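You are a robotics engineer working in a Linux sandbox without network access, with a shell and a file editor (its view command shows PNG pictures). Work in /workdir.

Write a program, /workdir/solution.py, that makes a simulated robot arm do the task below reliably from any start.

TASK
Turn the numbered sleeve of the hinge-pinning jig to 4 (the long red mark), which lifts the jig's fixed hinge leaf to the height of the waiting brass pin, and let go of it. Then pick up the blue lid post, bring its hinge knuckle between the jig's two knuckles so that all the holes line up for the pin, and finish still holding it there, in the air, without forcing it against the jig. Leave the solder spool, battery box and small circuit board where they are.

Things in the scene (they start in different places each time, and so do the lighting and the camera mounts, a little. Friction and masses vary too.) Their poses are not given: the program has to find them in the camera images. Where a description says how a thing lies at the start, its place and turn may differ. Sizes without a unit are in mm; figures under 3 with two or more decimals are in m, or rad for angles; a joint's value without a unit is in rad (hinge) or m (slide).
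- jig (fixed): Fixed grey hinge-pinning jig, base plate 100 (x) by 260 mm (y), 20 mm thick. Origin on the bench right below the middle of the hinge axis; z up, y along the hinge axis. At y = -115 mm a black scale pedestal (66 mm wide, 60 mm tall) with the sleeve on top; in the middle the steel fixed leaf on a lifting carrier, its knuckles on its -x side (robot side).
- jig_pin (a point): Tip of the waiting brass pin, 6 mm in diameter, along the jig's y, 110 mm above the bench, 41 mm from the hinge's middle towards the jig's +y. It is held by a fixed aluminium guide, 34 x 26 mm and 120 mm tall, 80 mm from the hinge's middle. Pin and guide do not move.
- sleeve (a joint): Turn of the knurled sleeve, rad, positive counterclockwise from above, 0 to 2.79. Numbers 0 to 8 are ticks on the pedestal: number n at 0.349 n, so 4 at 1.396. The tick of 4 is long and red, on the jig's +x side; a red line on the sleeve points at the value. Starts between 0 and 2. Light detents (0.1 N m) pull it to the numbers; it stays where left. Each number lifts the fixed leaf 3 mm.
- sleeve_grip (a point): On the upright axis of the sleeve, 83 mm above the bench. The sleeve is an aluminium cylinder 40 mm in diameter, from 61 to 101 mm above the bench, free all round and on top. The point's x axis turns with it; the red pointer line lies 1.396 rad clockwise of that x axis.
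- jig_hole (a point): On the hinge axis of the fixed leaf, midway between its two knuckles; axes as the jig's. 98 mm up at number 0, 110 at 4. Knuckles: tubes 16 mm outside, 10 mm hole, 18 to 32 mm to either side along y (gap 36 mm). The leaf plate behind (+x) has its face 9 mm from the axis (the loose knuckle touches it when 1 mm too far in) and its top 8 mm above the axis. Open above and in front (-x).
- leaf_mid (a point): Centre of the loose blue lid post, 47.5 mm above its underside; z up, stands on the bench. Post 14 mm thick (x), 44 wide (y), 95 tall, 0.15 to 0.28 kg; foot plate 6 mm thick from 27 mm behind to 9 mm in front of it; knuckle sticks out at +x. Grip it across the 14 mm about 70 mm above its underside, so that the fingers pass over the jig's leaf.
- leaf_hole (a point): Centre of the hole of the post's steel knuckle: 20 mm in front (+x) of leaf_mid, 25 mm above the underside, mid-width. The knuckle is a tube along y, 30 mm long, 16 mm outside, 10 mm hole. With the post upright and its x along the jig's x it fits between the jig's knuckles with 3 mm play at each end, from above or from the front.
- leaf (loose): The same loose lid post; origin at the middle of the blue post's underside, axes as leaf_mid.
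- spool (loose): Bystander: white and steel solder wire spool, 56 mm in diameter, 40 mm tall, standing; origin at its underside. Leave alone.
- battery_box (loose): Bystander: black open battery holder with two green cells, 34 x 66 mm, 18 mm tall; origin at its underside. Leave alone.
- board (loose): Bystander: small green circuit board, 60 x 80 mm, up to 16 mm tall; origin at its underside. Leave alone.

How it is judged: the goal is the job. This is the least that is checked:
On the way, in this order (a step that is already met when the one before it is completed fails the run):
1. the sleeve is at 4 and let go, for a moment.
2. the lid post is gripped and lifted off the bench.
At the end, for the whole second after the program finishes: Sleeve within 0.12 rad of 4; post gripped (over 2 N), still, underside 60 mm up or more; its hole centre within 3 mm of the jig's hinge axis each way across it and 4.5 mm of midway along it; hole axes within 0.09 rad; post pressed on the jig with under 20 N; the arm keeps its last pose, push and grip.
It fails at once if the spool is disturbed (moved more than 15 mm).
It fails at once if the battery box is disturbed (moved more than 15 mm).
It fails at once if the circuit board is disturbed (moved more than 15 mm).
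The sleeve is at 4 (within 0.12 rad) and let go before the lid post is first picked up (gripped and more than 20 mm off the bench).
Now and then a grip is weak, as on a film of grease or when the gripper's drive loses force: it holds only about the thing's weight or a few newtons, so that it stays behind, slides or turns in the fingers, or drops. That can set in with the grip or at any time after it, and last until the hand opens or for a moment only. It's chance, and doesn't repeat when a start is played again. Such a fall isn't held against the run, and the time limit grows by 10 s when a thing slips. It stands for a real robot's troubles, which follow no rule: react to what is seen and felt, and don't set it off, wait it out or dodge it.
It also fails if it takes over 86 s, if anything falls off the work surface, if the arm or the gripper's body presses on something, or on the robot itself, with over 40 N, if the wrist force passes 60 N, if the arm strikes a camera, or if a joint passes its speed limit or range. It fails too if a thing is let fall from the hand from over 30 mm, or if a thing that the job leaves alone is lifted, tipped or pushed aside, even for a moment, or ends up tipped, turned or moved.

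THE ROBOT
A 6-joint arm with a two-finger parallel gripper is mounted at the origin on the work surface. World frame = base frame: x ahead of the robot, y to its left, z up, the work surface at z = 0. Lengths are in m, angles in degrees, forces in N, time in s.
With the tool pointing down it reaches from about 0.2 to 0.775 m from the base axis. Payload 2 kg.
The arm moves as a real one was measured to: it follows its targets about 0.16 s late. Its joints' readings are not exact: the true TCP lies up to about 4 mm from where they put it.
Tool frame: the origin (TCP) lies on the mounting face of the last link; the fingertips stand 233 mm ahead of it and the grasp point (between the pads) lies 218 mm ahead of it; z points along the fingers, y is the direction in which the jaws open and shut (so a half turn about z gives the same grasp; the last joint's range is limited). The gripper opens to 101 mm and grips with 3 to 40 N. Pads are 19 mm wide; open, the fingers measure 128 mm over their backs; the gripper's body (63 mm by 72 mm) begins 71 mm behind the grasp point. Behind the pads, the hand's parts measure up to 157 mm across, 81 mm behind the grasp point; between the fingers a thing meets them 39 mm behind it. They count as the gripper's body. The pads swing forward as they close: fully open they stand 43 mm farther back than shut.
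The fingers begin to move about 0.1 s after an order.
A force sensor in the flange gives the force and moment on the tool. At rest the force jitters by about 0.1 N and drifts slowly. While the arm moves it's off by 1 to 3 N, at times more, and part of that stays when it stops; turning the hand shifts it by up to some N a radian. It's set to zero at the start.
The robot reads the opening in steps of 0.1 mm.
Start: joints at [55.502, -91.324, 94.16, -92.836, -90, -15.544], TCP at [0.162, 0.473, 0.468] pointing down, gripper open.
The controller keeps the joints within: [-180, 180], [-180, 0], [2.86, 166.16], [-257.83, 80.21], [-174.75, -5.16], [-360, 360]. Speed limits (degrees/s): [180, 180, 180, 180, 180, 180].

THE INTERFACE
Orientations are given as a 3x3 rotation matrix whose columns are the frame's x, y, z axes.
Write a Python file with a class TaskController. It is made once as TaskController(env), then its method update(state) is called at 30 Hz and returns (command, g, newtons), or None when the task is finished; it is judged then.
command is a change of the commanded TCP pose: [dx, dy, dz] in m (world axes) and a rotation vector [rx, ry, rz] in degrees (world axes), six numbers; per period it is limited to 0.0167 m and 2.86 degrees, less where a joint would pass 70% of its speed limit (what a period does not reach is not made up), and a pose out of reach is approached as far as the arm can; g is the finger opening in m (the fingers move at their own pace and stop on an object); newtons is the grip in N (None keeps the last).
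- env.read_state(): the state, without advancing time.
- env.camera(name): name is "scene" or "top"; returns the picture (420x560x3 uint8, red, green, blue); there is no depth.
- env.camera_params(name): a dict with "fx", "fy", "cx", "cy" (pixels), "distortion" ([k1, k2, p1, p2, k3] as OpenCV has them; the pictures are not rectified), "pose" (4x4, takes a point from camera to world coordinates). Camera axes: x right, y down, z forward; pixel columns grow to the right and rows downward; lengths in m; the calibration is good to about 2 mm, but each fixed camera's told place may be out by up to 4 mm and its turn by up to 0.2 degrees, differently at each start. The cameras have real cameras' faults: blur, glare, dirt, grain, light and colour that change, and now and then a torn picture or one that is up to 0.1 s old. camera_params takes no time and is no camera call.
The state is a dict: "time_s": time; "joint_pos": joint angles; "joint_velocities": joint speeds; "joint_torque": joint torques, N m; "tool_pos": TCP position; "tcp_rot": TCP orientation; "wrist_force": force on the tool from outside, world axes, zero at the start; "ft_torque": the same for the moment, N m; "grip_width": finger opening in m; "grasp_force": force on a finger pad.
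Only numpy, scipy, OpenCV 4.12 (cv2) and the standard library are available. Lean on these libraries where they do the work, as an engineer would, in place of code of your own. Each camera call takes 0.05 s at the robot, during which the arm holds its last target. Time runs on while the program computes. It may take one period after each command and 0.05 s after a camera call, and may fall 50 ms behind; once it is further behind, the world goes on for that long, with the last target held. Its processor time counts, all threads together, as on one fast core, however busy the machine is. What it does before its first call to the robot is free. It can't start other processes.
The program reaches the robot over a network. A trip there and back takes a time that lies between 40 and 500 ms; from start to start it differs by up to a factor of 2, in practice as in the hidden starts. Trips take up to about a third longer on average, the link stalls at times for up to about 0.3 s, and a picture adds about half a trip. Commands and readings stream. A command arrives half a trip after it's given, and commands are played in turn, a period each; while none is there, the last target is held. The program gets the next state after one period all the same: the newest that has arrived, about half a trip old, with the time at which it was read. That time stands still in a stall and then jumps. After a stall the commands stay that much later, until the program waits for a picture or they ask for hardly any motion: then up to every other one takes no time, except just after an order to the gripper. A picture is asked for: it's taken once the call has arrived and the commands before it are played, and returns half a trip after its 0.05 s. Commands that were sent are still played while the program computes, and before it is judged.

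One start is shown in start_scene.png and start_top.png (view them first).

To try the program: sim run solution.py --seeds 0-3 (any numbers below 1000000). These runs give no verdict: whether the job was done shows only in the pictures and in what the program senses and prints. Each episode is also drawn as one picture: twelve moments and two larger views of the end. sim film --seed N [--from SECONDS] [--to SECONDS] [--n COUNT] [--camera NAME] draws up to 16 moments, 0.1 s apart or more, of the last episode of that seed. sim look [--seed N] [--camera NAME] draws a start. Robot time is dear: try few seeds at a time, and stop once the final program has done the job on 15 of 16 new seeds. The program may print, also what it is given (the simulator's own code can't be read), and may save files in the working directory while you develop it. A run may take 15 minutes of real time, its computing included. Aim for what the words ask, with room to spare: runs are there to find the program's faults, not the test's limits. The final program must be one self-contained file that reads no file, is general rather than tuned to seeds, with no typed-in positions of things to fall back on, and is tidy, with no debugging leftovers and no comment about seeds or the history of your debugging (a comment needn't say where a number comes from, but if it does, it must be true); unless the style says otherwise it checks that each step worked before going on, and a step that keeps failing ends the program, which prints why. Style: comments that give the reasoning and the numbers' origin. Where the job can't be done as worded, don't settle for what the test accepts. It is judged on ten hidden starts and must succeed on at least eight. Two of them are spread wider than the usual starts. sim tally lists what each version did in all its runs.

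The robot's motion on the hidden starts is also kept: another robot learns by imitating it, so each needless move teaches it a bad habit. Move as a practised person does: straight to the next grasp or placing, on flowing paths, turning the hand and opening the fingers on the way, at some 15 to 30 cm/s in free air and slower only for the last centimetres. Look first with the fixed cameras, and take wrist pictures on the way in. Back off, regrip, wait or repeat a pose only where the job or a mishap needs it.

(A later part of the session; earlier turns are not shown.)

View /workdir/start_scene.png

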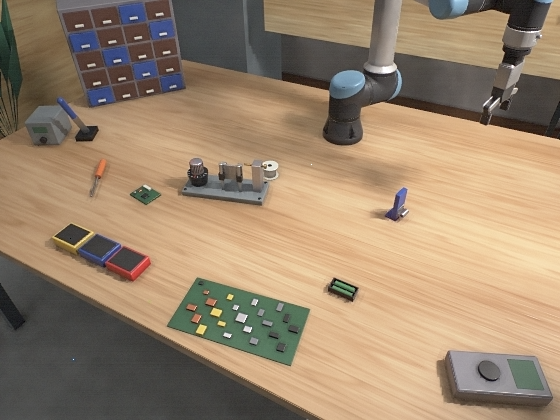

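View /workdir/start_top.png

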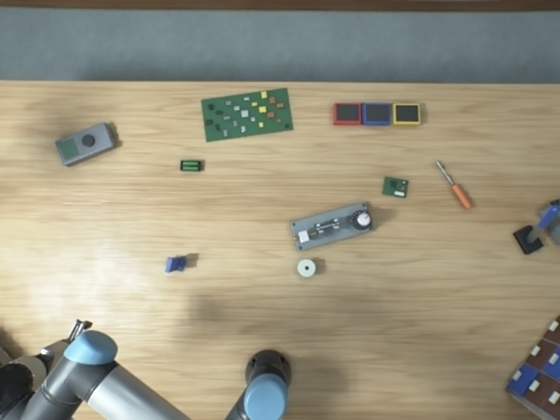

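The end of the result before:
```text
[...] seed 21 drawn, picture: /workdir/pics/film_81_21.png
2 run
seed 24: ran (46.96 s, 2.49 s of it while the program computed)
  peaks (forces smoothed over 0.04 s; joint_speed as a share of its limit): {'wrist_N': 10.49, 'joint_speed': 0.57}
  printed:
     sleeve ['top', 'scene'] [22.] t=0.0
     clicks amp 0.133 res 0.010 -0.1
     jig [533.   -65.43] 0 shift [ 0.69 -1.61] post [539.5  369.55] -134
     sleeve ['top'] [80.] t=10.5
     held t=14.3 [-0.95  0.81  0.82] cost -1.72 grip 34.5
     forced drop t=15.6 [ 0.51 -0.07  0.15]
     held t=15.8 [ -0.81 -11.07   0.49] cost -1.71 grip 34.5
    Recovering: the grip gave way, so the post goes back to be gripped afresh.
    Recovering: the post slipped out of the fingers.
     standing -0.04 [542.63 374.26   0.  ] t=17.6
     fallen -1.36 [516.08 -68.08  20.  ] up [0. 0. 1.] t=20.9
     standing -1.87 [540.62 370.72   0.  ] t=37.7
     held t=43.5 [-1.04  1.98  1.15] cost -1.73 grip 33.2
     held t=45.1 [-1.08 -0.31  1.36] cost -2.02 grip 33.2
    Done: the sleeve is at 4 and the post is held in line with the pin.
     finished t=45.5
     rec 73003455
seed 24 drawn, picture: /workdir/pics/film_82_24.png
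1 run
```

```bash
cd /workdir; sed -n '/^# -* finding things/,$p' solution.py | head -330
```

```bash
cd /workdir; sed -n '/^# -* finding things/,$p' solution.py | tail -n +331; wc solution.py; awk 'length>120{print FILENAME": "FNR}' solution.py
```

```text
# ---------------------------------------------------------------- finding things

# Costs above these mean "not seen". Good fits in practice pictures scored well below them.
JIG_SEEN, POST_SEEN, FALLEN_POST_SEEN, HELD_POST_SEEN = -0.25, -0.8, -0.8, -0.55
# The held post is seen this much too high on average, by comparison with touching the jig.
HELD_POST_BIAS = 1.5 * MM


def bench_grid(cell, z):
    """World points at height z in front of the robot, and which of them it can reach."""
    x, y = np.meshgrid(np.arange(0.0, 0.9, cell), np.arange(-0.75, 0.75, cell), indexing="ij")
    return np.dstack([x, y, np.full_like(x, z)]), (np.hypot(x, y) > 0.2) & (np.hypot(x, y) < 0.775)


def coolness(picture):
    """Log ratio of blue to red, less that of the wood around; shadows hardly change it."""
    p = picture.astype(np.float32) + 8
    ratio = np.log(p[..., 2] / p[..., 0])
    wood = cv2.medianBlur(np.clip(ratio[::4, ::4] * 100 + 128, 0, 255).astype(np.uint8), 31)
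    return ratio - cv2.resize(wood.astype(np.float32) / 100 - 1.28, ratio.shape[::-1])


def spot_jig(cameras, pictures):
    """Rough (x, y, yaw) of the jig: a grey 100 x 260 mm rectangle with wood all round."""
    cell = 6 * MM
    grid, reach = bench_grid(cell, 20 * MM)
    # The top view counts more, as the jig's tall parts hide less of the plate in it.
    grey = sum(share * np.clip(cameras[name].sample(coolness(pictures[name]), grid), 0, 0.4)
               for name, share in (("top", 0.7), ("scene", 0.3)))
    u, v = np.meshgrid(*2 * [np.arange(-28, 29) * cell], indexing="ij")
    best_score, best = -np.inf, None
    for yaw in np.radians(np.arange(-88, 90, 4)):          # half a turn: the knuckles face the robot
        x, y = np.abs(u * np.cos(yaw) + v * np.sin(yaw)), np.abs(v * np.cos(yaw) - u * np.sin(yaw))
        plate = (x < 0.05) & (y < 0.13)
        rim = (x < 0.068) & (y < 0.148) & ~plate
        score = cv2.filter2D(grey, -1, (plate / plate.sum() - rim / rim.sum()).astype(np.float32)) * reach
        i = np.unravel_index(score.argmax(), score.shape)
        if score[i] > best_score:
            origin = apply(on_bench([*grid[i][:2], yaw]), -JIG_AT_START.parts[0].points.mean(0))
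            best_score, best = score[i], np.array([*origin[:2], yaw])
    return best


def find_jig(cameras, pictures):
    """The jig's (x, y, yaw) for each camera, as their calibrations differ; None if in doubt."""
    q, found = spot_jig(cameras, pictures), {}
    for name in ("top", "scene"):
        match = Match(cameras[name], pictures[name], JIG_AT_START, on_bench(q))
        q = found[name] = fit([match], on_bench, q, (1.5 * MM, 1.5 * MM, 0.012), rounds=15)
        if match.cost(on_bench(q)) > JIG_SEEN:
            return None
    return found if (np.abs(found["top"] - found["scene"]) < (0.025, 0.025, 0.03)).all() else None


def read_sleeve(cameras, pictures, jig):
    """The sleeve's turn from its pointer line, as a list of one reading, or of none if no line stands out."""
    turns = np.radians(np.arange(-20.0, 340.0))
    bearing = turns - SLEEVE_GOAL * SLEEVE_STEP
    outward = np.c_[np.cos(bearing), np.sin(bearing), 0 * turns]

    def ring(name, radii, heights):
        """Brightness and redness along the line, for each turn. Redness is 0 for grey and for wood."""
        line = np.array([SLEEVE_AXIS + MM * (r * outward + z * UP) for r, z in np.broadcast(radii, heights)])
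        planes = cv2.cvtColor(pictures[name].astype(np.float32), cv2.COLOR_RGB2YCrCb)
        bright, cr, cb = cameras[name].sample(planes, apply(jig, line)).mean(0).T
        red = gaussian_filter1d(cr + 0.7 * cb, 5, mode="wrap")
        return bright / bright.mean(), red - np.median(red)

    # Each clue is scaled so that its usual peak is about 1, or 0.5 for the less exact ones.
    # On top the line fits best taken as 1 mm proud of the sleeve.
    score = np.zeros_like(turns)
    if "top" in pictures:
        bright, red = ring("top", np.linspace(7, 16, 7), 102)
        score += red / 5 + gaussian_filter1d(bright, 11, order=2, mode="wrap") * 11 ** 2 / 0.05
    if "scene" in pictures:
        score += ring("scene", np.linspace(7, 16, 7), 102)[1] / 12
        # The line runs on down the sleeve's side, which only helps where that faces the camera.
        facing = outward @ unit(apply(np.linalg.inv(jig), cameras["scene"].pose[:3, 3]) * (1, 1, 0))
        score += ring("scene", 20.5, np.linspace(72, 96, 9))[1] / 8 * np.clip(4 * facing - 0.6, 0, 1)
    best = score[:200].argmax()                            # the sleeve's range, and 20 degrees each way
    # In practice pictures the peak fell 2 degrees short of the felt detents, on average.
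    return [turns[best] + np.radians(2)] if score[best] > 0.25 else []


def sleeve_number(readings):
    """The number nearest to the readings, each of which is good to about 0.06 rad."""
    return int(np.clip(round(np.mean(readings) / SLEEVE_STEP), 0, 8)) if readings else None


def pooled(seen, earlier):
    """A new reading together with the earlier ones that it does not plainly contradict."""
    return seen + [reading for reading in earlier if seen and abs(reading - seen[0]) < 0.25]


def detent_offset(turned, twist):
    """How far past a number the sleeve was when gripped, from the wave that its detents put on
    the twisting moment (0.13 N m, with 0.015 N m of noise). None if the wave did not keep in
    step with the hand's turn, which means that the sleeve slipped."""
    under_way = np.abs(turned) > 0.07
    phase = 2 * np.pi * turned[under_way] / SLEEVE_STEP
    # Side loads add a slow trend, which only a turn of well over one wave can tell apart.
    trend = phase * (np.abs(phase).max(initial=0) > 3 * np.pi)
    A = np.c_[-np.sin(phase), -np.cos(phase), np.ones_like(phase), trend]
    wave = np.linalg.lstsq(A, twist[under_way], rcond=None)[0]
    if np.hypot(*wave[:2]) < 0.08 or np.std(twist[under_way] - A @ wave) > 0.03:
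        return None
    return np.arctan2(wave[1], wave[0]) / (2 * np.pi) * SLEEVE_STEP


def blueness(picture):
    """Cooler than wood, and more so in blue than in green, unlike the jig and the circuit boards."""
    p, cool = picture.astype(np.float32) + 8, coolness(picture)
    return np.clip(np.minimum(cool, 0.15 + 2 * np.log(p[..., 2] / p[..., 1])), 0, 0.8) * (cool > 0.1)


def spot_post(cameras, blues, heights):
    """The likeliest few points for the post: small patches where the cameras see blue at the given heights."""
    grid, reach = bench_grid(5 * MM, 0)
    # The constant keeps a smudged lens from vetoing the other one.
    both = np.prod([np.sqrt(0.05 + np.mean([cameras[name].sample(blue, grid + z * UP) for z in heights], axis=0))
                    for name, blue in blues.items()], axis=0)
    score = (cv2.GaussianBlur(both, (0, 0), 2) - cv2.GaussianBlur(both, (0, 0), 10)) * reach
    peaks = score == cv2.dilate(score, np.ones((15, 15)))
    return grid[peaks][np.argsort(-score[peaks])[:3]]


def fit_standing_post(cameras, pictures, jig, spot, yaws):
    """The best (cost, pose) of a post standing on the bench near the spot."""
    matches = [Match(cameras[name], picture, POST, pose(spot), margin=10) for name, picture in pictures.items()]
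    for match in matches:
        match.ignore(JIG_AT_FOUR, jig)
    guesses = [[*spot[:2], yaw] for yaw in yaws]
    # All guesses get a short refinement, and the best few a full one.
    for rounds, keep in ((2, 4), (8, 1)):
        guesses = [fit(matches, on_bench, q, (2 * MM, 2 * MM, 0.06), rounds) for q in guesses]
        guesses = sorted(guesses, key=lambda q: cost(matches, on_bench(q)))[:keep]
    return cost(matches, on_bench(guesses[0])), on_bench(guesses[0])


def find_standing_post(cameras, pictures, jig):
    """The pose of the post as it stands at the start, or None."""
    for spot in spot_post(cameras, {name: blueness(p) for name, p in pictures.items()}, (0.02, 0.05, 0.08)):
        likeness, post = fit_standing_post(cameras, pictures, jig, spot, np.radians(np.arange(0, 360, 30)))
        if likeness < POST_SEEN:
            return post
    return None


class BlobMatch(Match):
    """A Match of the post that looks only at the blue blob near a spot and at the blob's rim,
    since after a fall the jig or a bystander may be right beside it."""

    def __init__(self, camera, picture, blue, jig, spot):
        super().__init__(camera, picture, Model([box((-80, 80), (-80, 80), (0, 95))]), pose(spot), margin=2)
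        self.model = POST
        self.ignore(JIG_TALL_PARTS, jig)
        (u, v), (w, h) = self.corner, self.size
        blue = blue[v:v + h, u:u + w]
        _, pieces, stats, _ = cv2.connectedComponentsWithStats((blue >= 0.6 * blue.max()).astype(np.uint8))
        areas = np.r_[0, stats[1:, cv2.CC_STAT_AREA]]
        # The steel leaf can split the blob, so take the hull of its larger pieces.
        hull = cv2.convexHull(np.argwhere(areas[pieces] >= 0.08 * areas.max())[:, ::-1].astype(np.int32))
        self.hull = cv2.fillConvexPoly(np.zeros(picture.shape[:2], np.float32), hull + self.corner, 1.0)
        self.mask *= cv2.dilate(self.hull[v:v + h, u:u + w], np.ones((11, 11))).ravel()


def fit_fallen_post(cameras, pictures, blues, jig, spot):
    """The best (cost, pose) of a post lying anyhow near the spot, on the bench or on the jig's plate."""
    matches = [BlobMatch(cameras[name], pictures[name], blues[name], jig, spot) for name in ("top", "scene")]
    x, y = np.meshgrid(*2 * [np.arange(-0.1, 0.1, 2 * MM)])
    on_plate = JIG_AT_FOUR.near(apply(np.linalg.inv(jig), [spot]), 0.03)
    guesses = []
    for rest in RESTS:
        for floor in (0, 0.02) if on_plate else (0,):
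            lying = pose(rotvec=rest) @ pose(-POST_MIDDLE)
            # Put the post's middle about where the top camera sees the blob's.
            plane = spot + np.dstack([x, y, np.full_like(x, floor - apply(lying, POST.points)[:, 2].min())])
            middle = np.average(plane.reshape(-1, 3), 0, cameras["top"].sample(matches[0].hull, plane).ravel() + 1e-9)
            guesses += [pose(middle, yaw * UP) @ lying for yaw in np.radians(np.arange(0, 360, 15))]

    def refine(T, free, rounds):
        """Move T about the post's middle in the `free` ones of x, y, z and the turns about them."""
        def place(q):
            motion = np.eye(6)[:, free] @ q
            return about(apply(T, POST_MIDDLE), motion[:3], motion[3:]) @ T
        return place(fit(matches, place, np.zeros(len(free)), np.repeat([2 * MM, 0.05], 3)[free], rounds))

    for keep, rounds in ((24, 3), (4, 10)):
        guesses = [refine(T, [0, 1, 5], rounds) for T in sorted(guesses, key=lambda T: cost(matches, T))[:keep]]
    # It may lean on something instead, but that freedom has to earn a clearly better fit.
    leaning = [refine(T, [0, 1, 2, 3, 4, 5], 12) for T in guesses[:2]]
    return min([(cost(matches, T), T) for T in guesses] + [(cost(matches, T) + 0.25, T) for T in leaning],
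               key=lambda result: result[0])


def find_fallen_post(cameras, pictures, jig):
    """The pose of the post after a fall, or None."""
    blues = {name: blueness(picture) for name, picture in pictures.items()}
    for spot in spot_post(cameras, blues, (0.015, 0.03, 0.045))[:2]:
        likeness, post = fit_fallen_post(cameras, pictures, blues, jig, spot)
        if likeness < FALLEN_POST_SEEN:
            return post
    return None


def find_clutter(camera, picture, post):
    """Pixels that show something other than bare bench or the post, and their neighbours."""
    clutter = (coolness(picture) > 0.2).astype(np.float32)
    outline = cv2.convexHull(np.round(camera.project(apply(post, POST.points))).astype(np.int32))
    cv2.fillConvexPoly(clutter, outline, 0)
    cv2.polylines(clutter, [outline], True, 0, thickness=9)          # the post's colour bleeds outward
    return cv2.dilate(clutter, np.ones((3, 3)))


def slid(q):
    """The post's shift in the fingers (along its y and z, and a turn), all that flat pads allow."""
    return about(POST_GRASP, (0, q[0], q[1]), (q[2], 0, 0))


def find_held_post(camera, picture, jig, unslid, last):
    """The parameters of slid() for the post in the hand, or None. `last` is the latest estimate."""
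    match = Match(camera, picture, POST, unslid @ slid(last), margin=8)
    match.ignore(FINGERS_ON_POST, unslid)
    match.ignore(JIG_AT_FOUR, jig)

    def place(q):
        return unslid @ slid(q)

    guesses = [last + (y * MM, z * MM, turn) for y in (-5, 0, 5) for z in range(-28, 9, 4) for turn in (-0.15, 0, 0.15)]
    guesses = [last] + sorted(guesses, key=lambda q: match.cost(place(q)))[:2]
    q = min((fit([match], place, q, (1.2 * MM, 1.5 * MM, 0.03)) for q in guesses), key=lambda q: match.cost(place(q)))
    return q - (0, HELD_POST_BIAS, 0) if match.cost(place(q)) < HELD_POST_SEEN else None


def has_slipped(slide, references):
    """Whether the post sits lower in the fingers, or more turned, than in each of the reference
    slides. The limits are about three times the scatter of find_held_post()."""
    return all(slide[1] < z - 3.3 * MM or abs(slide[2] - turn) > 0.055 for _, z, turn in references)


# ---------------------------------------------------------------- paths

FAST = 0.28                       # m/s in free air
SLOW = 0.06                       # m/s for the last centimetre
ACCELERATION = 0.7                # m/s^2
TURN_RATE = np.radians(80)        # just under the interface's 2.86 degrees a period
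JOINT_RATE = np.radians(105)      # the controller cuts commands at 70 % of 180 degrees a second
WRIST_BEHIND = GRASP_AHEAD + 0.1  # roughly where the wrist's axes meet


def wrist_has_room(hand):
    """Whether the wrist is neither folded up against the arm nor out of reach. The elbow was
    seen at 156 degrees, of the 166 allowed, with the wrist 0.27 m from the base's axis."""
    return 0.29 < np.linalg.norm(apply(hand, -WRIST_BEHIND * UP)[:2]) < 0.775


def rounded(corners, radius):
    """Dense points along a polyline whose corners are cut by parabolas."""
    t = np.linspace(0, 1, 60)[:, None]
    points = [corners[:1]]
    for before, corner, after in zip(corners, corners[1:], corners[2:]):
        a, b = (corner + (end - corner) * min(0.5, radius / (np.linalg.norm(end - corner) + 1e-9))
                for end in (before, after))
        points.append((1 - t) ** 2 * a + 2 * t * (1 - t) * corner + t ** 2 * b)
    return np.vstack(points + [corners[-1:]])


def trajectory(start, goal, via=(), straight=(0, 0), speed=FAST, arrive=SLOW, turn_rate=TURN_RATE):
    """One hand pose per period along a rounded path from start to goal.

    The hand turns on the way, except over the `straight` lengths at the two ends, and the
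    last centimetre is taken at the speed `arrive`.
    """
    points = rounded(np.array([start[:3, 3], *via, goal[:3, 3]]), radius=0.08)
    along = np.r_[0, np.cumsum(np.linalg.norm(np.diff(points, axis=0), axis=1) + 1e-7)]
    length = along[-1]
    s = np.linspace(0, length, 400)
    turn = rotvec_between(start, goal)
    first, last = np.minimum(straight, 0.4 * length)
    turned = gaussian_filter1d(np.clip((s - first) / (length - first - last), 0, 1), 6, mode="nearest")
    turned = (turned - turned[0]) / (turned[-1] - turned[0])
    positions = np.column_stack([np.interp(s, along, c) for c in points.T])
    # The base swings with the wrist's bearing, and the last joint has to undo that as well as turn.
    wrist = positions - WRIST_BEHIND * Rotation.from_rotvec(np.outer(turned, turn)).apply(start[:3, 2])
    swing = np.diff(np.unwrap(np.arctan2(wrist[:, 1], wrist[:, 0])))
    joint_step = np.maximum(np.abs(swing), np.abs(swing - np.diff(turned) * turn[2]))
    # Speed is planned over a measure of distance in which turning at the limit counts as `speed`.
    step = np.max([np.diff(s), np.diff(turned) * np.linalg.norm(turn) * speed / turn_rate,
                   joint_step * speed / JOINT_RATE], axis=0)
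    u = np.r_[0, np.cumsum(step)]
    limit = np.where(u[-1] - u < 0.01, min(arrive, speed), speed)
    limit[[0, -1]] = 0
    v = np.sqrt((limit ** 2 + 2 * ACCELERATION * np.abs(u[:, None] - u)).min(1))
    times = np.r_[0, np.cumsum(2 * step / (v[1:] + v[:-1]))]
    at = np.interp(np.arange(1, np.ceil(times[-1] / PERIOD) + 1) * PERIOD, times, s)
    positions = np.column_stack([np.interp(at, s, c) for c in positions.T])
    turns = Rotation.from_rotvec(np.outer(np.interp(at, s, turned), turn)).as_matrix()
    return [frame(p, R @ start[:3, :3]) for p, R in zip(positions, turns)]


# ---------------------------------------------------------------- the job

TRIES = 5
CRUISE = 0.19                     # grasp point's height at which the fingertips clear the jig by 5 cm
FINGER_ROOM = 0.028               # added to a thing's width: 14 mm a side for camera and arm errors
# The wrist's moment is far steadier than its force. Divided by the lever from the sensor to
# the pads (moment over force, measured on the sleeve) it gives the sideways push on them.
SENSOR_LEVER = 0.322
HAND_STIFFNESS = 32e3             # N/m between the joints' readings and the pads, measured on the sleeve
# Where the jaws point, from the jig's x, when the sleeve reaches 4: the scene camera then
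# sees the pointer between the fingers.
JAWS_AT_FOUR = np.radians(75)
STANDOFF = 0.028                  # in front of the hinge: 12 mm of air between the knuckles
DEPTH = -0.5 * MM                 # the hole's aim along the jig's x; the leaf plate is met at +1 mm


class TaskController:
    """The job is written as a generator that yields once a period, after setting the hand's target."""

    def __init__(self, env):
        self.env = env
        self.cameras = {"top": Camera(env.camera_params("top"), blur=0.8, halo=0),
                        "scene": Camera(env.camera_params("scene"), blur=0.55, halo=0.6)}
        self.state = env.read_state()
        self.hand = self.sent = self.start = self.measured_hand()
        self.opening, self.squeeze = self.state["grip_width"], 10
        self.jig = self.post = self.post_home = self.clutter = None
        self.untouched_moment = self.state["ft_torque"]
        self.holding = False
        self.gripped_at = self.firm_force = None
```

```text
        self.sound_slides = [np.zeros(3)]
        self.job = self.run()

    def update(self, state):
        self.state = state
        try:
            next(self.job)
        except StopIteration:
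            return None
        except Failure as failure:
            print(f"Stopped: {failure}.")
            return None
        shift = apply(self.hand, -GRASP_AHEAD * UP) - apply(self.sent, -GRASP_AHEAD * UP)
        turn = np.degrees(rotvec_between(self.sent, self.hand))
        self.sent = self.hand
        return np.r_[shift, turn], self.opening, self.squeeze

    def run(self):
        yield from self.set_sleeve(self.survey())
        for attempt in range(TRIES + 1):
            try:
                if attempt > 0 and not self.post_is_ready():
                    yield from self.rescue_post()
                elif (yield from self.fetch_post()):
                    print("Done: the sleeve is at 4 and the post is held in line with the pin.")
                    return
                elif attempt == 0:
                    continue                               # it stands between the open fingers: just grip again
            except PostLost as lost:
                print(f"Recovering: {lost}.")
            yield from self.find_post_again()
        raise Failure("the post keeps slipping or will not line up")

    # ---- senses and moves

    def measured_hand(self):
        return frame(self.state["tool_pos"], self.state["tcp_rot"]) @ pose(GRASP_AHEAD * UP)

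    def side_force(self, free_moment):
        """Level force on the pads of the upright hand, given the moment when nothing touched them."""
        return np.cross(UP, self.state["ft_torque"] - free_moment) / SENSOR_LEVER

    def look(self, *names):
        return {name: self.env.camera(name) for name in names}

    def tick(self):
        """Let one period pass, keeping watch on a held post."""
        yield
        if self.holding and self.state["grip_width"] < POST_THICKNESS - 0.005:
            self.holding, self.gripped_at = False, None
            raise PostLost("the post slipped out of the fingers")
        if self.gripped_at is not None and self.state["time_s"] > self.gripped_at + 0.08:
            # Once built up, a sound grip reads over 80 % of the order and stays within 1 N.
            force = self.state["grasp_force"]
            self.firm_force = self.firm_force or force
            if force < 0.65 * self.squeeze or abs(force - self.firm_force) > 2.5:
                raise BadGrip("the grip gave way")

    def wait(self, seconds):
        for _ in range(round(seconds / PERIOD)):
            yield from self.tick()

    def wait_until(self, condition, seconds=2.5):
        """Returns whether the condition came true. The limit covers a slow link that also stalls."""
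        for _ in range(round(seconds / PERIOD)):
            if condition():
                return True
            yield from self.tick()
        return False

    def move(self, goal, unless=lambda: False, **how):
        """Returns False if the move was given up because `unless` came true."""
        for self.hand in trajectory(self.hand, goal, **how):
            yield from self.tick()
            if unless():
                return False
        return True

    def arrived(self, within=1.5 * MM):
        return np.linalg.norm((self.measured_hand() - self.hand)[:3, 3]) < within

    def settle(self):
        """Wait for the hand to arrive. Commands that the controller cut short are not made
        up by it, so if the hand stops elsewhere, send it the rest of the way."""
        for _ in range(2):
            if (yield from self.wait_until(self.arrived, 1.5)):
                return
            goal, self.hand = self.hand, self.measured_hand()
            self.sent = self.hand
            yield from self.move(goal, speed=0.1, turn_rate=TURN_RATE / 2)
        raise Failure("the hand cannot reach its target")

    def nearer_grip(self, goal, last_joint_limit=230):
        """Of a hand pose and its half turn, the one with less turning, unless that would wind the
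        last joint so far (degrees) that half a turn more could not follow."""
        swing = np.arctan2(goal[1, 3], goal[0, 3]) - np.arctan2(self.hand[1, 3], self.hand[0, 3])

        def effort(option):
            twist = rotvec_between(self.hand, option) @ self.hand[:3, 2]
            last_joint = self.state["joint_pos"][5] + np.degrees(twist + swing)
            return max(abs(last_joint), last_joint_limit), abs(twist)

        return min(goal, goal @ pose(rotvec=np.pi * UP), key=effort)

    def overhead(self, height=CRUISE):
        """The point straight above the hand at the given height, or the hand's own if that is higher."""
        return np.r_[self.hand[:2, 3], max(self.hand[2, 3], height)]

    def reach(self, goal, width):
        """Open the fingers for a thing of the given width and go to its grasp in one arc:
        up out of where the hand is, across, and down."""
        self.opening = width + FINGER_ROOM
        if np.linalg.norm((goal - self.hand)[:3, 3]) > 0.01:
            low = self.hand[2, 3] < CRUISE - 0.01
            via = [self.overhead()] * int(low) + [np.r_[goal[:2, 3], CRUISE]]
            yield from self.move(goal, via=via, straight=(0.04 * low, 0.06))
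        elif not np.allclose(goal, self.hand):             # the fingers are round it already
            yield from self.move(goal, arrive=FAST)
        else:
            return
        yield from self.wait(0.1)                          # with the fingers' own delay, this covers the arm's lag

    def close_on(self, width, newtons, slack=0.004):
        """Close the fingers; returns whether they stopped on a thing of that width, or up to `slack` more."""
        self.opening, self.squeeze = 0.0, newtons
        for _ in range(round(2.5 / PERIOD)):
            opening = self.state["grip_width"]
            if opening > width + FINGER_ROOM - 0.004:
                self.untouched_moment = self.state["ft_torque"]
            elif opening < width - 0.005 or opening < width + slack and self.state["grasp_force"] > 1.5:
                return opening > width - 0.005
            yield
        return False

    def let_go(self, width):
        """Open the fingers, and wait for their 0.1 s delay and for the pads to part from the thing."""
        self.holding, self.opening = False, width + FINGER_ROOM
        yield from self.wait(0.3)

    # ---- looking

    def survey(self):
        """Find the jig and the post from the start pose. Returns the sleeve's readings."""
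        for _ in range(TRIES):
            pictures = self.look("top", "scene")
            found = find_jig(self.cameras, pictures)
            if found is None:
                missing = "jig"
                continue
            # The slanting scene view makes more of its calibration error than the top view does.
            self.jig = on_bench((0.65, 0.65, 0.5) * found["top"] + (0.35, 0.35, 0.5) * found["scene"])
            for name, camera in self.cameras.items():
                camera.pose[:2, 3] += self.jig[:2, 3] - found[name][:2]
            readings = read_sleeve(self.cameras, pictures, self.jig)
            self.post = find_standing_post(self.cameras, pictures, self.jig)
            if readings and self.post is not None:
                self.clutter = find_clutter(self.cameras["top"], pictures["top"], self.post)
                return readings
            missing = "post" if readings else "sleeve's pointer"
        raise Failure(f"the cameras do not show the {missing}")

    def clear_the_view(self):
        """From the start pose the arm hides nothing from either camera."""
        yield from self.move(self.nearer_grip(self.start, 150), via=[self.overhead()], straight=(0.04, 0), arrive=FAST)
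        yield from self.settle()

    def find_post_again(self):
        """After a slip or a put-down: find where, and how, the post now lies."""
        if self.opening == 0:
            yield from self.let_go(max(self.state["grip_width"], POST_THICKNESS))
        yield from self.move(frame(self.overhead(), self.hand[:3, :3]), arrive=FAST)
        # Often it still stands where it stood, and the scene camera can tell from here.
        if is_upright(self.post):
            yield from self.wait(0.2)
            likeness, post = fit_standing_post(self.cameras, self.look("scene"), self.jig, self.post[:3, 3] * (1, 1, 0),
                                               yaw_of(self.post) + np.array([-0.4, 0, 0.4]))
            if likeness < 1.7 * POST_SEEN:                 # stricter, as there is no second view to agree
                self.post = post
                return
        yield from self.clear_the_view()
        for _ in range(2):
            self.post = find_fallen_post(self.cameras, self.look("top", "scene"), self.jig)
            if self.post is not None:
                if is_upright(self.post) and self.post[2, 3] < 0.008:
                    self.post = on_bench([*self.post[:2, 3], yaw_of(self.post)])
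                return
        raise Failure("the post fell and is not to be seen within reach")

    # ---- the sleeve

    def set_sleeve(self, readings):
        """Turn the sleeve to 4. The result is checked once the open hand has reached the post."""
        def read(*names):
            return read_sleeve(self.cameras, self.look(*names), self.jig)

        for _ in range(TRIES):
            jaws = self.jig @ pose(rotvec=(JAWS_AT_FOUR - (SLEEVE_GOAL - sleeve_number(readings)) * SLEEVE_STEP) * UP)
            # At 80 mm the fingertips stay 10 mm above the pedestal.
            grip = frame(apply(self.jig, SLEEVE_AXIS + 0.080 * UP), hand_axes(jaws[:3, 0]))
            yield from self.reach(self.nearer_grip(grip), SLEEVE_WIDTH)
            readings = yield from self.turn_sleeve(readings)
            yield from self.let_go(SLEEVE_WIDTH)
            glimpse = readings or read("scene")            # after a slip, see where it stayed
            if sleeve_number(glimpse) not in (SLEEVE_GOAL, None):
                readings = glimpse
            else:
                # With the hand at the post, the top camera has the sleeve in view again.
                yield from self.reach(self.post_grasp(), POST_THICKNESS)
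                if sleeve_number(pooled(read("top"), readings)) == SLEEVE_GOAL:
                    return
                yield from self.clear_the_view()           # in case the arm was in the way
                readings = pooled(read("top", "scene"), readings)
                if not readings:
                    raise Failure("the sleeve's pointer cannot be seen after the turn")
                if sleeve_number(readings) == SLEEVE_GOAL:
                    return
            print(f"Recovering: the sleeve stopped at {sleeve_number(readings)}.")
        raise Failure("the sleeve will not stay at 4")

    def give_way(self, free_moment, rotation):
        """Steer the hand on the sleeve towards where it would be free of side load, and return that place.

        It is worked out from readings of one instant, so following it is stable however late they are.
        """
        hand, force = self.measured_hand(), self.side_force(free_moment)
        jaws = hand[:3, 1]
        # If one finger has stalled short, the sleeve lies further off by half the extra opening.
        stall = max(self.state["grip_width"] - SLEEVE_WIDTH, 0) / 2 * np.clip(force @ jaws, -1, 1)
        unloaded = hand[:3, 3] + force / HAND_STIFFNESS + stall * jaws
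        step = np.clip(0.35 * (unloaded - self.hand[:3, 3]), -MM, MM) * (1, 1, 0)
        self.hand = frame(self.hand[:3, 3] + step, rotation)
        return unloaded

    def twist(self, angle, free_moment):
        """Turn the hand on the sleeve. Returns what was felt each period: the jaws' direction,
        the unloaded place, the turn so far and the twisting moment."""
        start = self.hand
        goal = frame(start[:3, 3], pose(rotvec=angle * UP)[:3, :3] @ start[:3, :3])
        felt = []
        path = [start] * 2 + trajectory(start, goal, arrive=FAST, turn_rate=0.8 * TURN_RATE)
        for k, target in enumerate(path + [goal] * 45):
            unloaded = self.give_way(free_moment, target[:3, :3])
            hand = self.measured_hand()
            turned = rotvec_between(start, hand)[2]
            felt.append((hand[:2, 1], unloaded[:2], turned, self.state["ft_torque"][2]))
            # Stay until the arm has caught up, and enough of the turn has come back over the link.
            if k >= len(path) + 5 and abs(turned) > min(0.55, 0.85 * abs(angle)):
                break
            yield
        return map(np.array, zip(*felt))

    def turn_sleeve(self, readings):
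        """Grip the sleeve, turn it to 4 and learn where its axis is. Returns the readings moved
        on by the turn, or none if the sleeve slipped."""
        # Gently, as the hand may be up to 11 mm off centre.
        if not (yield from self.close_on(SLEEVE_WIDTH, 10, slack=0.022)):
            raise Failure("the fingers did not close on the sleeve")
        free_moment = self.untouched_moment
        for k in range(45):
            self.give_way(free_moment, self.hand[:3, :3])
            yield
            if k >= 5 and self.state["grip_width"] < SLEEVE_WIDTH + 0.003:
                break
        self.squeeze = 25                                  # ample for the 0.25 N m measured at a detent
        angle = (SLEEVE_GOAL - sleeve_number(readings)) * SLEEVE_STEP
        jaws, places, turned, moments = yield from self.twist(angle, free_moment)

        # The axis lies midway between the pads in every direction that the jaws passed through.
        # The small ridge keeps the old estimate along a direction that a short turn hardly probed.
        moving = np.abs(turned) > 0.01
        A, offsets = jaws[moving], (jaws * (places - apply(self.jig, SLEEVE_AXIS)[:2])).sum(1)[moving]
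        shift = np.linalg.solve(A.T @ A + 0.05 * np.eye(2), A.T @ offsets)
        for T in (self.jig, self.post, *(camera.pose for camera in self.cameras.values())):
            T[:2, 3] += shift

        offset = detent_offset(turned, moments)
        if offset is None:
            return []
        # Friction can hold the sleeve off its number. If it did, turn on into the detent of 4.
        rest = (SLEEVE_GOAL - sleeve_number([reading - offset for reading in readings])) * SLEEVE_STEP - offset - angle
        if abs(rest) > 0.06:
            yield from self.twist(rest, free_moment)
            angle += rest
        return [reading + angle for reading in readings]

    # ---- the post

    def post_grasp(self):
        return self.nearer_grip(frame(apply(self.post, POST_GRASP), hand_axes(self.post[:3, 0])))

    def grip_post(self, width):
        """Close on the post. Returns its pose in the hand."""
        if not (yield from self.close_on(width, 38)):
            raise PostLost("the fingers did not close on the post")
        self.holding = True
        return np.linalg.inv(self.hand) @ self.post

    def hand_for(self, held, x):
        """Hand pose that puts the post upright with its hole x beyond the middle of the hinge."""
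        return self.jig @ pose(HINGE - POST_HOLE + (x, 0, 0)) @ np.linalg.inv(held)

    def carry(self, goal, before, **how):
        """Lift the post and bring it by way of `before` to the goal, over the jig if that is in the way."""
        route = np.linspace(self.hand[:3, 3], before, 30) * (1, 1, 0) + 0.1 * UP
        # The post sweeps 35 mm as it turns. Its underside hangs 70 mm below the grasp point, so
        # it passes 45 mm above the tallest bystander, or 25 mm above the jig.
        height = 0.215 if JIG_AT_FOUR.near(apply(np.linalg.inv(self.jig), route), 0.045) else 0.155
        via = [self.overhead(height), np.r_[before[:2], max(before[2], height)]]
        yield from self.move(goal, via=via, straight=(0.03, 0.02), **how)

    def put_down(self, goal):
        """Take the hand to where the post stands on the bench, and let go. The post may have slid
        down by up to 35 mm, so the grip is eased before that: it still holds the post's weight,
        but lets the bench push the post back up between the pads."""
        self.gripped_at = None
        if np.linalg.norm((goal - self.hand)[:2, 3]) > 0.02:
            yield from self.carry(pose(0.04 * UP) @ goal, goal[:3, 3], arrive=0.15)
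        self.squeeze = 6
        yield from self.move(goal, speed=0.1, arrive=0.04)
        yield from self.wait(0.15)                         # with the fingers' own delay, this covers the arm's lag
        yield from self.let_go(self.state["grip_width"])

    def hand_is_clear(self, hand, width):
        """Whether the hand can close there on a thing of that width without touching jig or bystanders."""
        back = (width + FINGER_ROOM) / 2 + 0.014           # the fingers are 14 mm thick
        # Half sizes across and along the jaws, and extent along the fingers: pads, links, body.
        blocks = (((0.010, back), (-0.04, 0.010)), ((0.012, back + 0.008), (-0.075, -0.04)), ((0.032, 0.04), (-0.22, -0.075)))
        points = apply(hand, [(i * x, j * y, z) for (x, y), span in blocks for z in np.linspace(*span, 7)
                              for i in (-1, 1) for j in np.linspace(-1, 1, 7)])
        at_jig = apply(np.linalg.inv(self.jig), points)
        # The tallest bystander measures 40 mm. The jig shows as clutter too, but has its own test.
        low = [p for p, q in zip(points, at_jig * (1, 1, 0)) if p[2] < 0.045 and not JIG_AT_FOUR.near(q[None], 0.015)]
        on_clutter = low and self.cameras["top"].sample(self.clutter, np.array([low])).max() > 0.8
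        return not on_clutter and not JIG_AT_FOUR.near(at_jig, 0.004)

    def post_is_ready(self):
        """Whether the post stands on the bench with room for the usual grasp."""
        return is_upright(self.post) and self.post[2, 3] < MM and self.hand_is_clear(self.post_grasp(), POST_THICKNESS)

    def rescue_grasps(self):
        """Grasps of a fallen post, best first: (hand pose, width, whether the post can be stood up from it)."""
        along = self.post[:3, 2]
        if is_upright(self.post):
            ways, aside = [(1, -UP, 0.075, True), (0, -UP, 0.075, True)], -self.post[:3, 0]
        else:
            across, aside = int(abs(self.post[2, 1]) < abs(self.post[2, 0])), UP      # grip along its level axis
            # Up to 45 mm the steel leaf makes the post thicker, but not wider.
            heights = ((0.070, 0.060), (0.055, 0.040, 0.028, 0.015))[across]
            # With the hand slanted halfway between straight down and along the post, it is
            # slanted just as much once the post is upright, and clears the bench both times.
            ways = [(across, unit(-UP - along), heights[0], True)]
            ways += [(across, unit(slant * along - UP), height, False) for slant in (0, 0.35) for height in heights]
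        for across, fingers, height, stands in ways:
            jaws = self.post[:3, across]
            fingers = unit(fingers - jaws * (fingers @ jaws))
            for offset in (0, 0.004, 0.008, 0.012):
                pads = apply(self.post, height * UP) + offset * aside
                pads[2] = max(pads[2], 0.023)              # the fingertips' corners reach 18 mm lower
                # Swinging on their links, the pads stand about 6 mm back at 44 mm of opening.
                hand = frame(pads + (0.001, 0.006)[across] * fingers, hand_axes(jaws, fingers))
                yield hand, (POST_THICKNESS, POST_WIDTH)[across], stands

    def hover_over(self, goal, height):
        """With a slanted hand some joints turn fast and commands may be cut short, so go
        gently and make sure of the place before coming down."""
        over = frame(np.r_[goal[:2, 3], height], goal[:3, :3])
        yield from self.move(over, via=[self.overhead(height)], straight=(0.07, 0), speed=0.18, turn_rate=0.7 * TURN_RATE)
        yield from self.settle()

    def rescue_post(self):
        """Bring a fallen post back to its first place, which is known to be free: upright if
        there is room for such a grasp, or else lying, to be stood up from there."""
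        for grasp, width, stands in self.rescue_grasps():
            if wrist_has_room(grasp) and self.hand_is_clear(grasp, width):
                break
        else:
            raise Failure("the post has fallen where the fingers have no room")
        grasp = self.nearer_grip(grasp, 130)
        self.opening = width + FINGER_ROOM
        yield from self.hover_over(grasp, CRUISE)
        yield from self.move(grasp, speed=0.1, arrive=0.04)
        yield from self.settle()
        held = yield from self.grip_post(width)
        if JIG_TALL_PARTS.near(apply(np.linalg.inv(self.jig) @ self.post, POST.points) * (1, 1, 0) + 0.1 * UP, 0.005):
            yield from self.move(pose(0.025 * UP - 0.04 * self.jig[:3, 0]) @ self.hand, speed=SLOW)    # out from under the leaf
        home = self.post_home[:2, 3]
        turns = [on_bench([*home, yaw]) for yaw in np.radians(np.arange(0, 360, 15))]
        if stands:
            places = turns
        else:
            # As it lay, but crosswise to the arm, so that the hand can slant along it next time.
            lowest = min(apply(self.post, POST.points)[:, 2].min(), grasp[2, 3] - 0.018)
            lying = pose(-np.r_[apply(self.post, POST_MIDDLE)[:2], lowest]) @ self.post
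            places = [place for place in (T @ lying for T in turns) if abs(place[:2, 2] @ unit(home)) < 0.3]

        def effort(place):
            goal = place @ np.linalg.inv(held)
            on_the_way = trajectory(self.hand, goal)[::10] + [goal]
            return not all(map(wrist_has_room, on_the_way)), np.linalg.norm(rotvec_between(self.hand, goal))

        self.post = min(places, key=effort)
        goal = pose(2 * MM * UP) @ self.post @ np.linalg.inv(held)
        yield from self.hover_over(goal, 0.215)
        yield from self.move(pose(0.015 * UP) @ goal, speed=0.1)
        yield from self.settle()
        yield from self.put_down(goal)

    def measure_slide(self, unslid, last):
        """How the post sits in the fingers, as parameters of slid(); None if it cannot be seen."""
        yield from self.settle()
        for _ in range(2):
            slide = find_held_post(self.cameras["scene"], self.look("scene")["scene"], self.jig, self.hand @ unslid, last)
            yield from self.tick()
            if slide is not None:
                break
        return slide

    def fetch_post(self):
        """Pick the post up and line it up in the hinge. If the grip fails, put it back and return False."""
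        self.post_home = self.post if self.post_home is None else self.post_home
        grasp = self.post_grasp()
        yield from self.reach(grasp, POST_THICKNESS)
        unslid = yield from self.grip_post(POST_THICKNESS)
        self.gripped_at, self.firm_force = self.state["time_s"], None
        try:
            yield from self.line_up(unslid)
            return True
        except BadGrip as fault:
            # The camera cannot measure a slip finely enough to make up for it; a fresh grip undoes it.
            print(f"Recovering: {fault}, so the post goes back to be gripped afresh.")
        self.gripped_at = None
        x, y, _ = apply(np.linalg.inv(self.jig), self.hand[:3, 3])
        if -0.085 < x < 0 and abs(y) < 0.03:               # at the hinge: straight out first
            yield from self.move(pose(-(0.09 + x) * self.jig[:3, 0]) @ self.hand, arrive=FAST)
        yield from self.put_down(grasp)
        return False

    def line_up(self, unslid):
        """Carry the post to the front of the hinge, see how it sits in the fingers, and go in."""
        front = self.hand_for(unslid, -STANDOFF)
        yield from self.carry(front, front[:3, 3] - 0.04 * self.jig[:3, 0])
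        slide, seen_inside = np.zeros(3), []
        for _ in range(3):
            slide = yield from self.measure_slide(unslid, slide)
            if slide is None:
                raise BadGrip("the camera does not show the post in the fingers")
            if has_slipped(slide, self.sound_slides):
                if slide[1] > -6 * MM:                     # if a fresh grip looks the same, the camera is at fault
                    self.sound_slides.append(slide / 2)
                raise BadGrip("the post has moved in the fingers")
            if (yield from self.insert(unslid, slide, seen_inside)):
                return
            print("Recovering: the post does not sit right in the hinge.")
            yield from self.move(front, via=[self.hand[:3, 3] - 0.8 * STANDOFF * self.jig[:3, 0]], speed=SLOW)
        raise BadGrip("the knuckle will not go in")

    def insert(self, unslid, slide, seen_inside):
        """From in front of the hinge, line up and go in. Returns whether the post then sits there
        free and unslipped. `seen_inside` collects the slides seen there with this grip."""
        # Along the hinge only the camera knows where the hole is. In height the arm is the better
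        # judge (0.5 mm against 1.2 mm, by touch), as it took the post off the jig's own bench.
        hole = apply(slid(slide), POST_HOLE) - POST_HOLE
        held = unslid @ pose((0, hole[1], 0.3 * np.clip(hole[2], -3.5 * MM, 2 * MM)))
        free_moment = self.state["ft_torque"]

        def push():
            return self.side_force(free_moment) @ self.jig[:3, :3]

        # Slowly, since a touch is felt up to half a second late.
        if not (yield from self.move(self.hand_for(held, DEPTH), via=[self.hand_for(held, 0.005 - STANDOFF)[:3, 3]],
                                     speed=0.045, arrive=0.03, unless=lambda: np.linalg.norm(push()) > 4)):
            return False
        now = yield from self.measure_slide(unslid, slide)
        if push()[0] < -1.5:                               # it lies against the leaf plate: ease off
            yield from self.move(self.hand_for(held, DEPTH - 1.5 * MM))
            yield from self.wait(0.7)
        if now is None or np.linalg.norm(push()) > 2:
            return False
        # If it looks the same as last time, and had not slipped when seen from in front since,
        # it is only the jig, hiding part of the post, that makes it look different here.
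        slipped = has_slipped(now, [slide, *seen_inside])
        seen_inside.append(now)
        return not slipped
 1128  7488 58851 solution.py
solution.py: 972
solution.py: 1012
solution.py: 1030
solution.py: 1057
```

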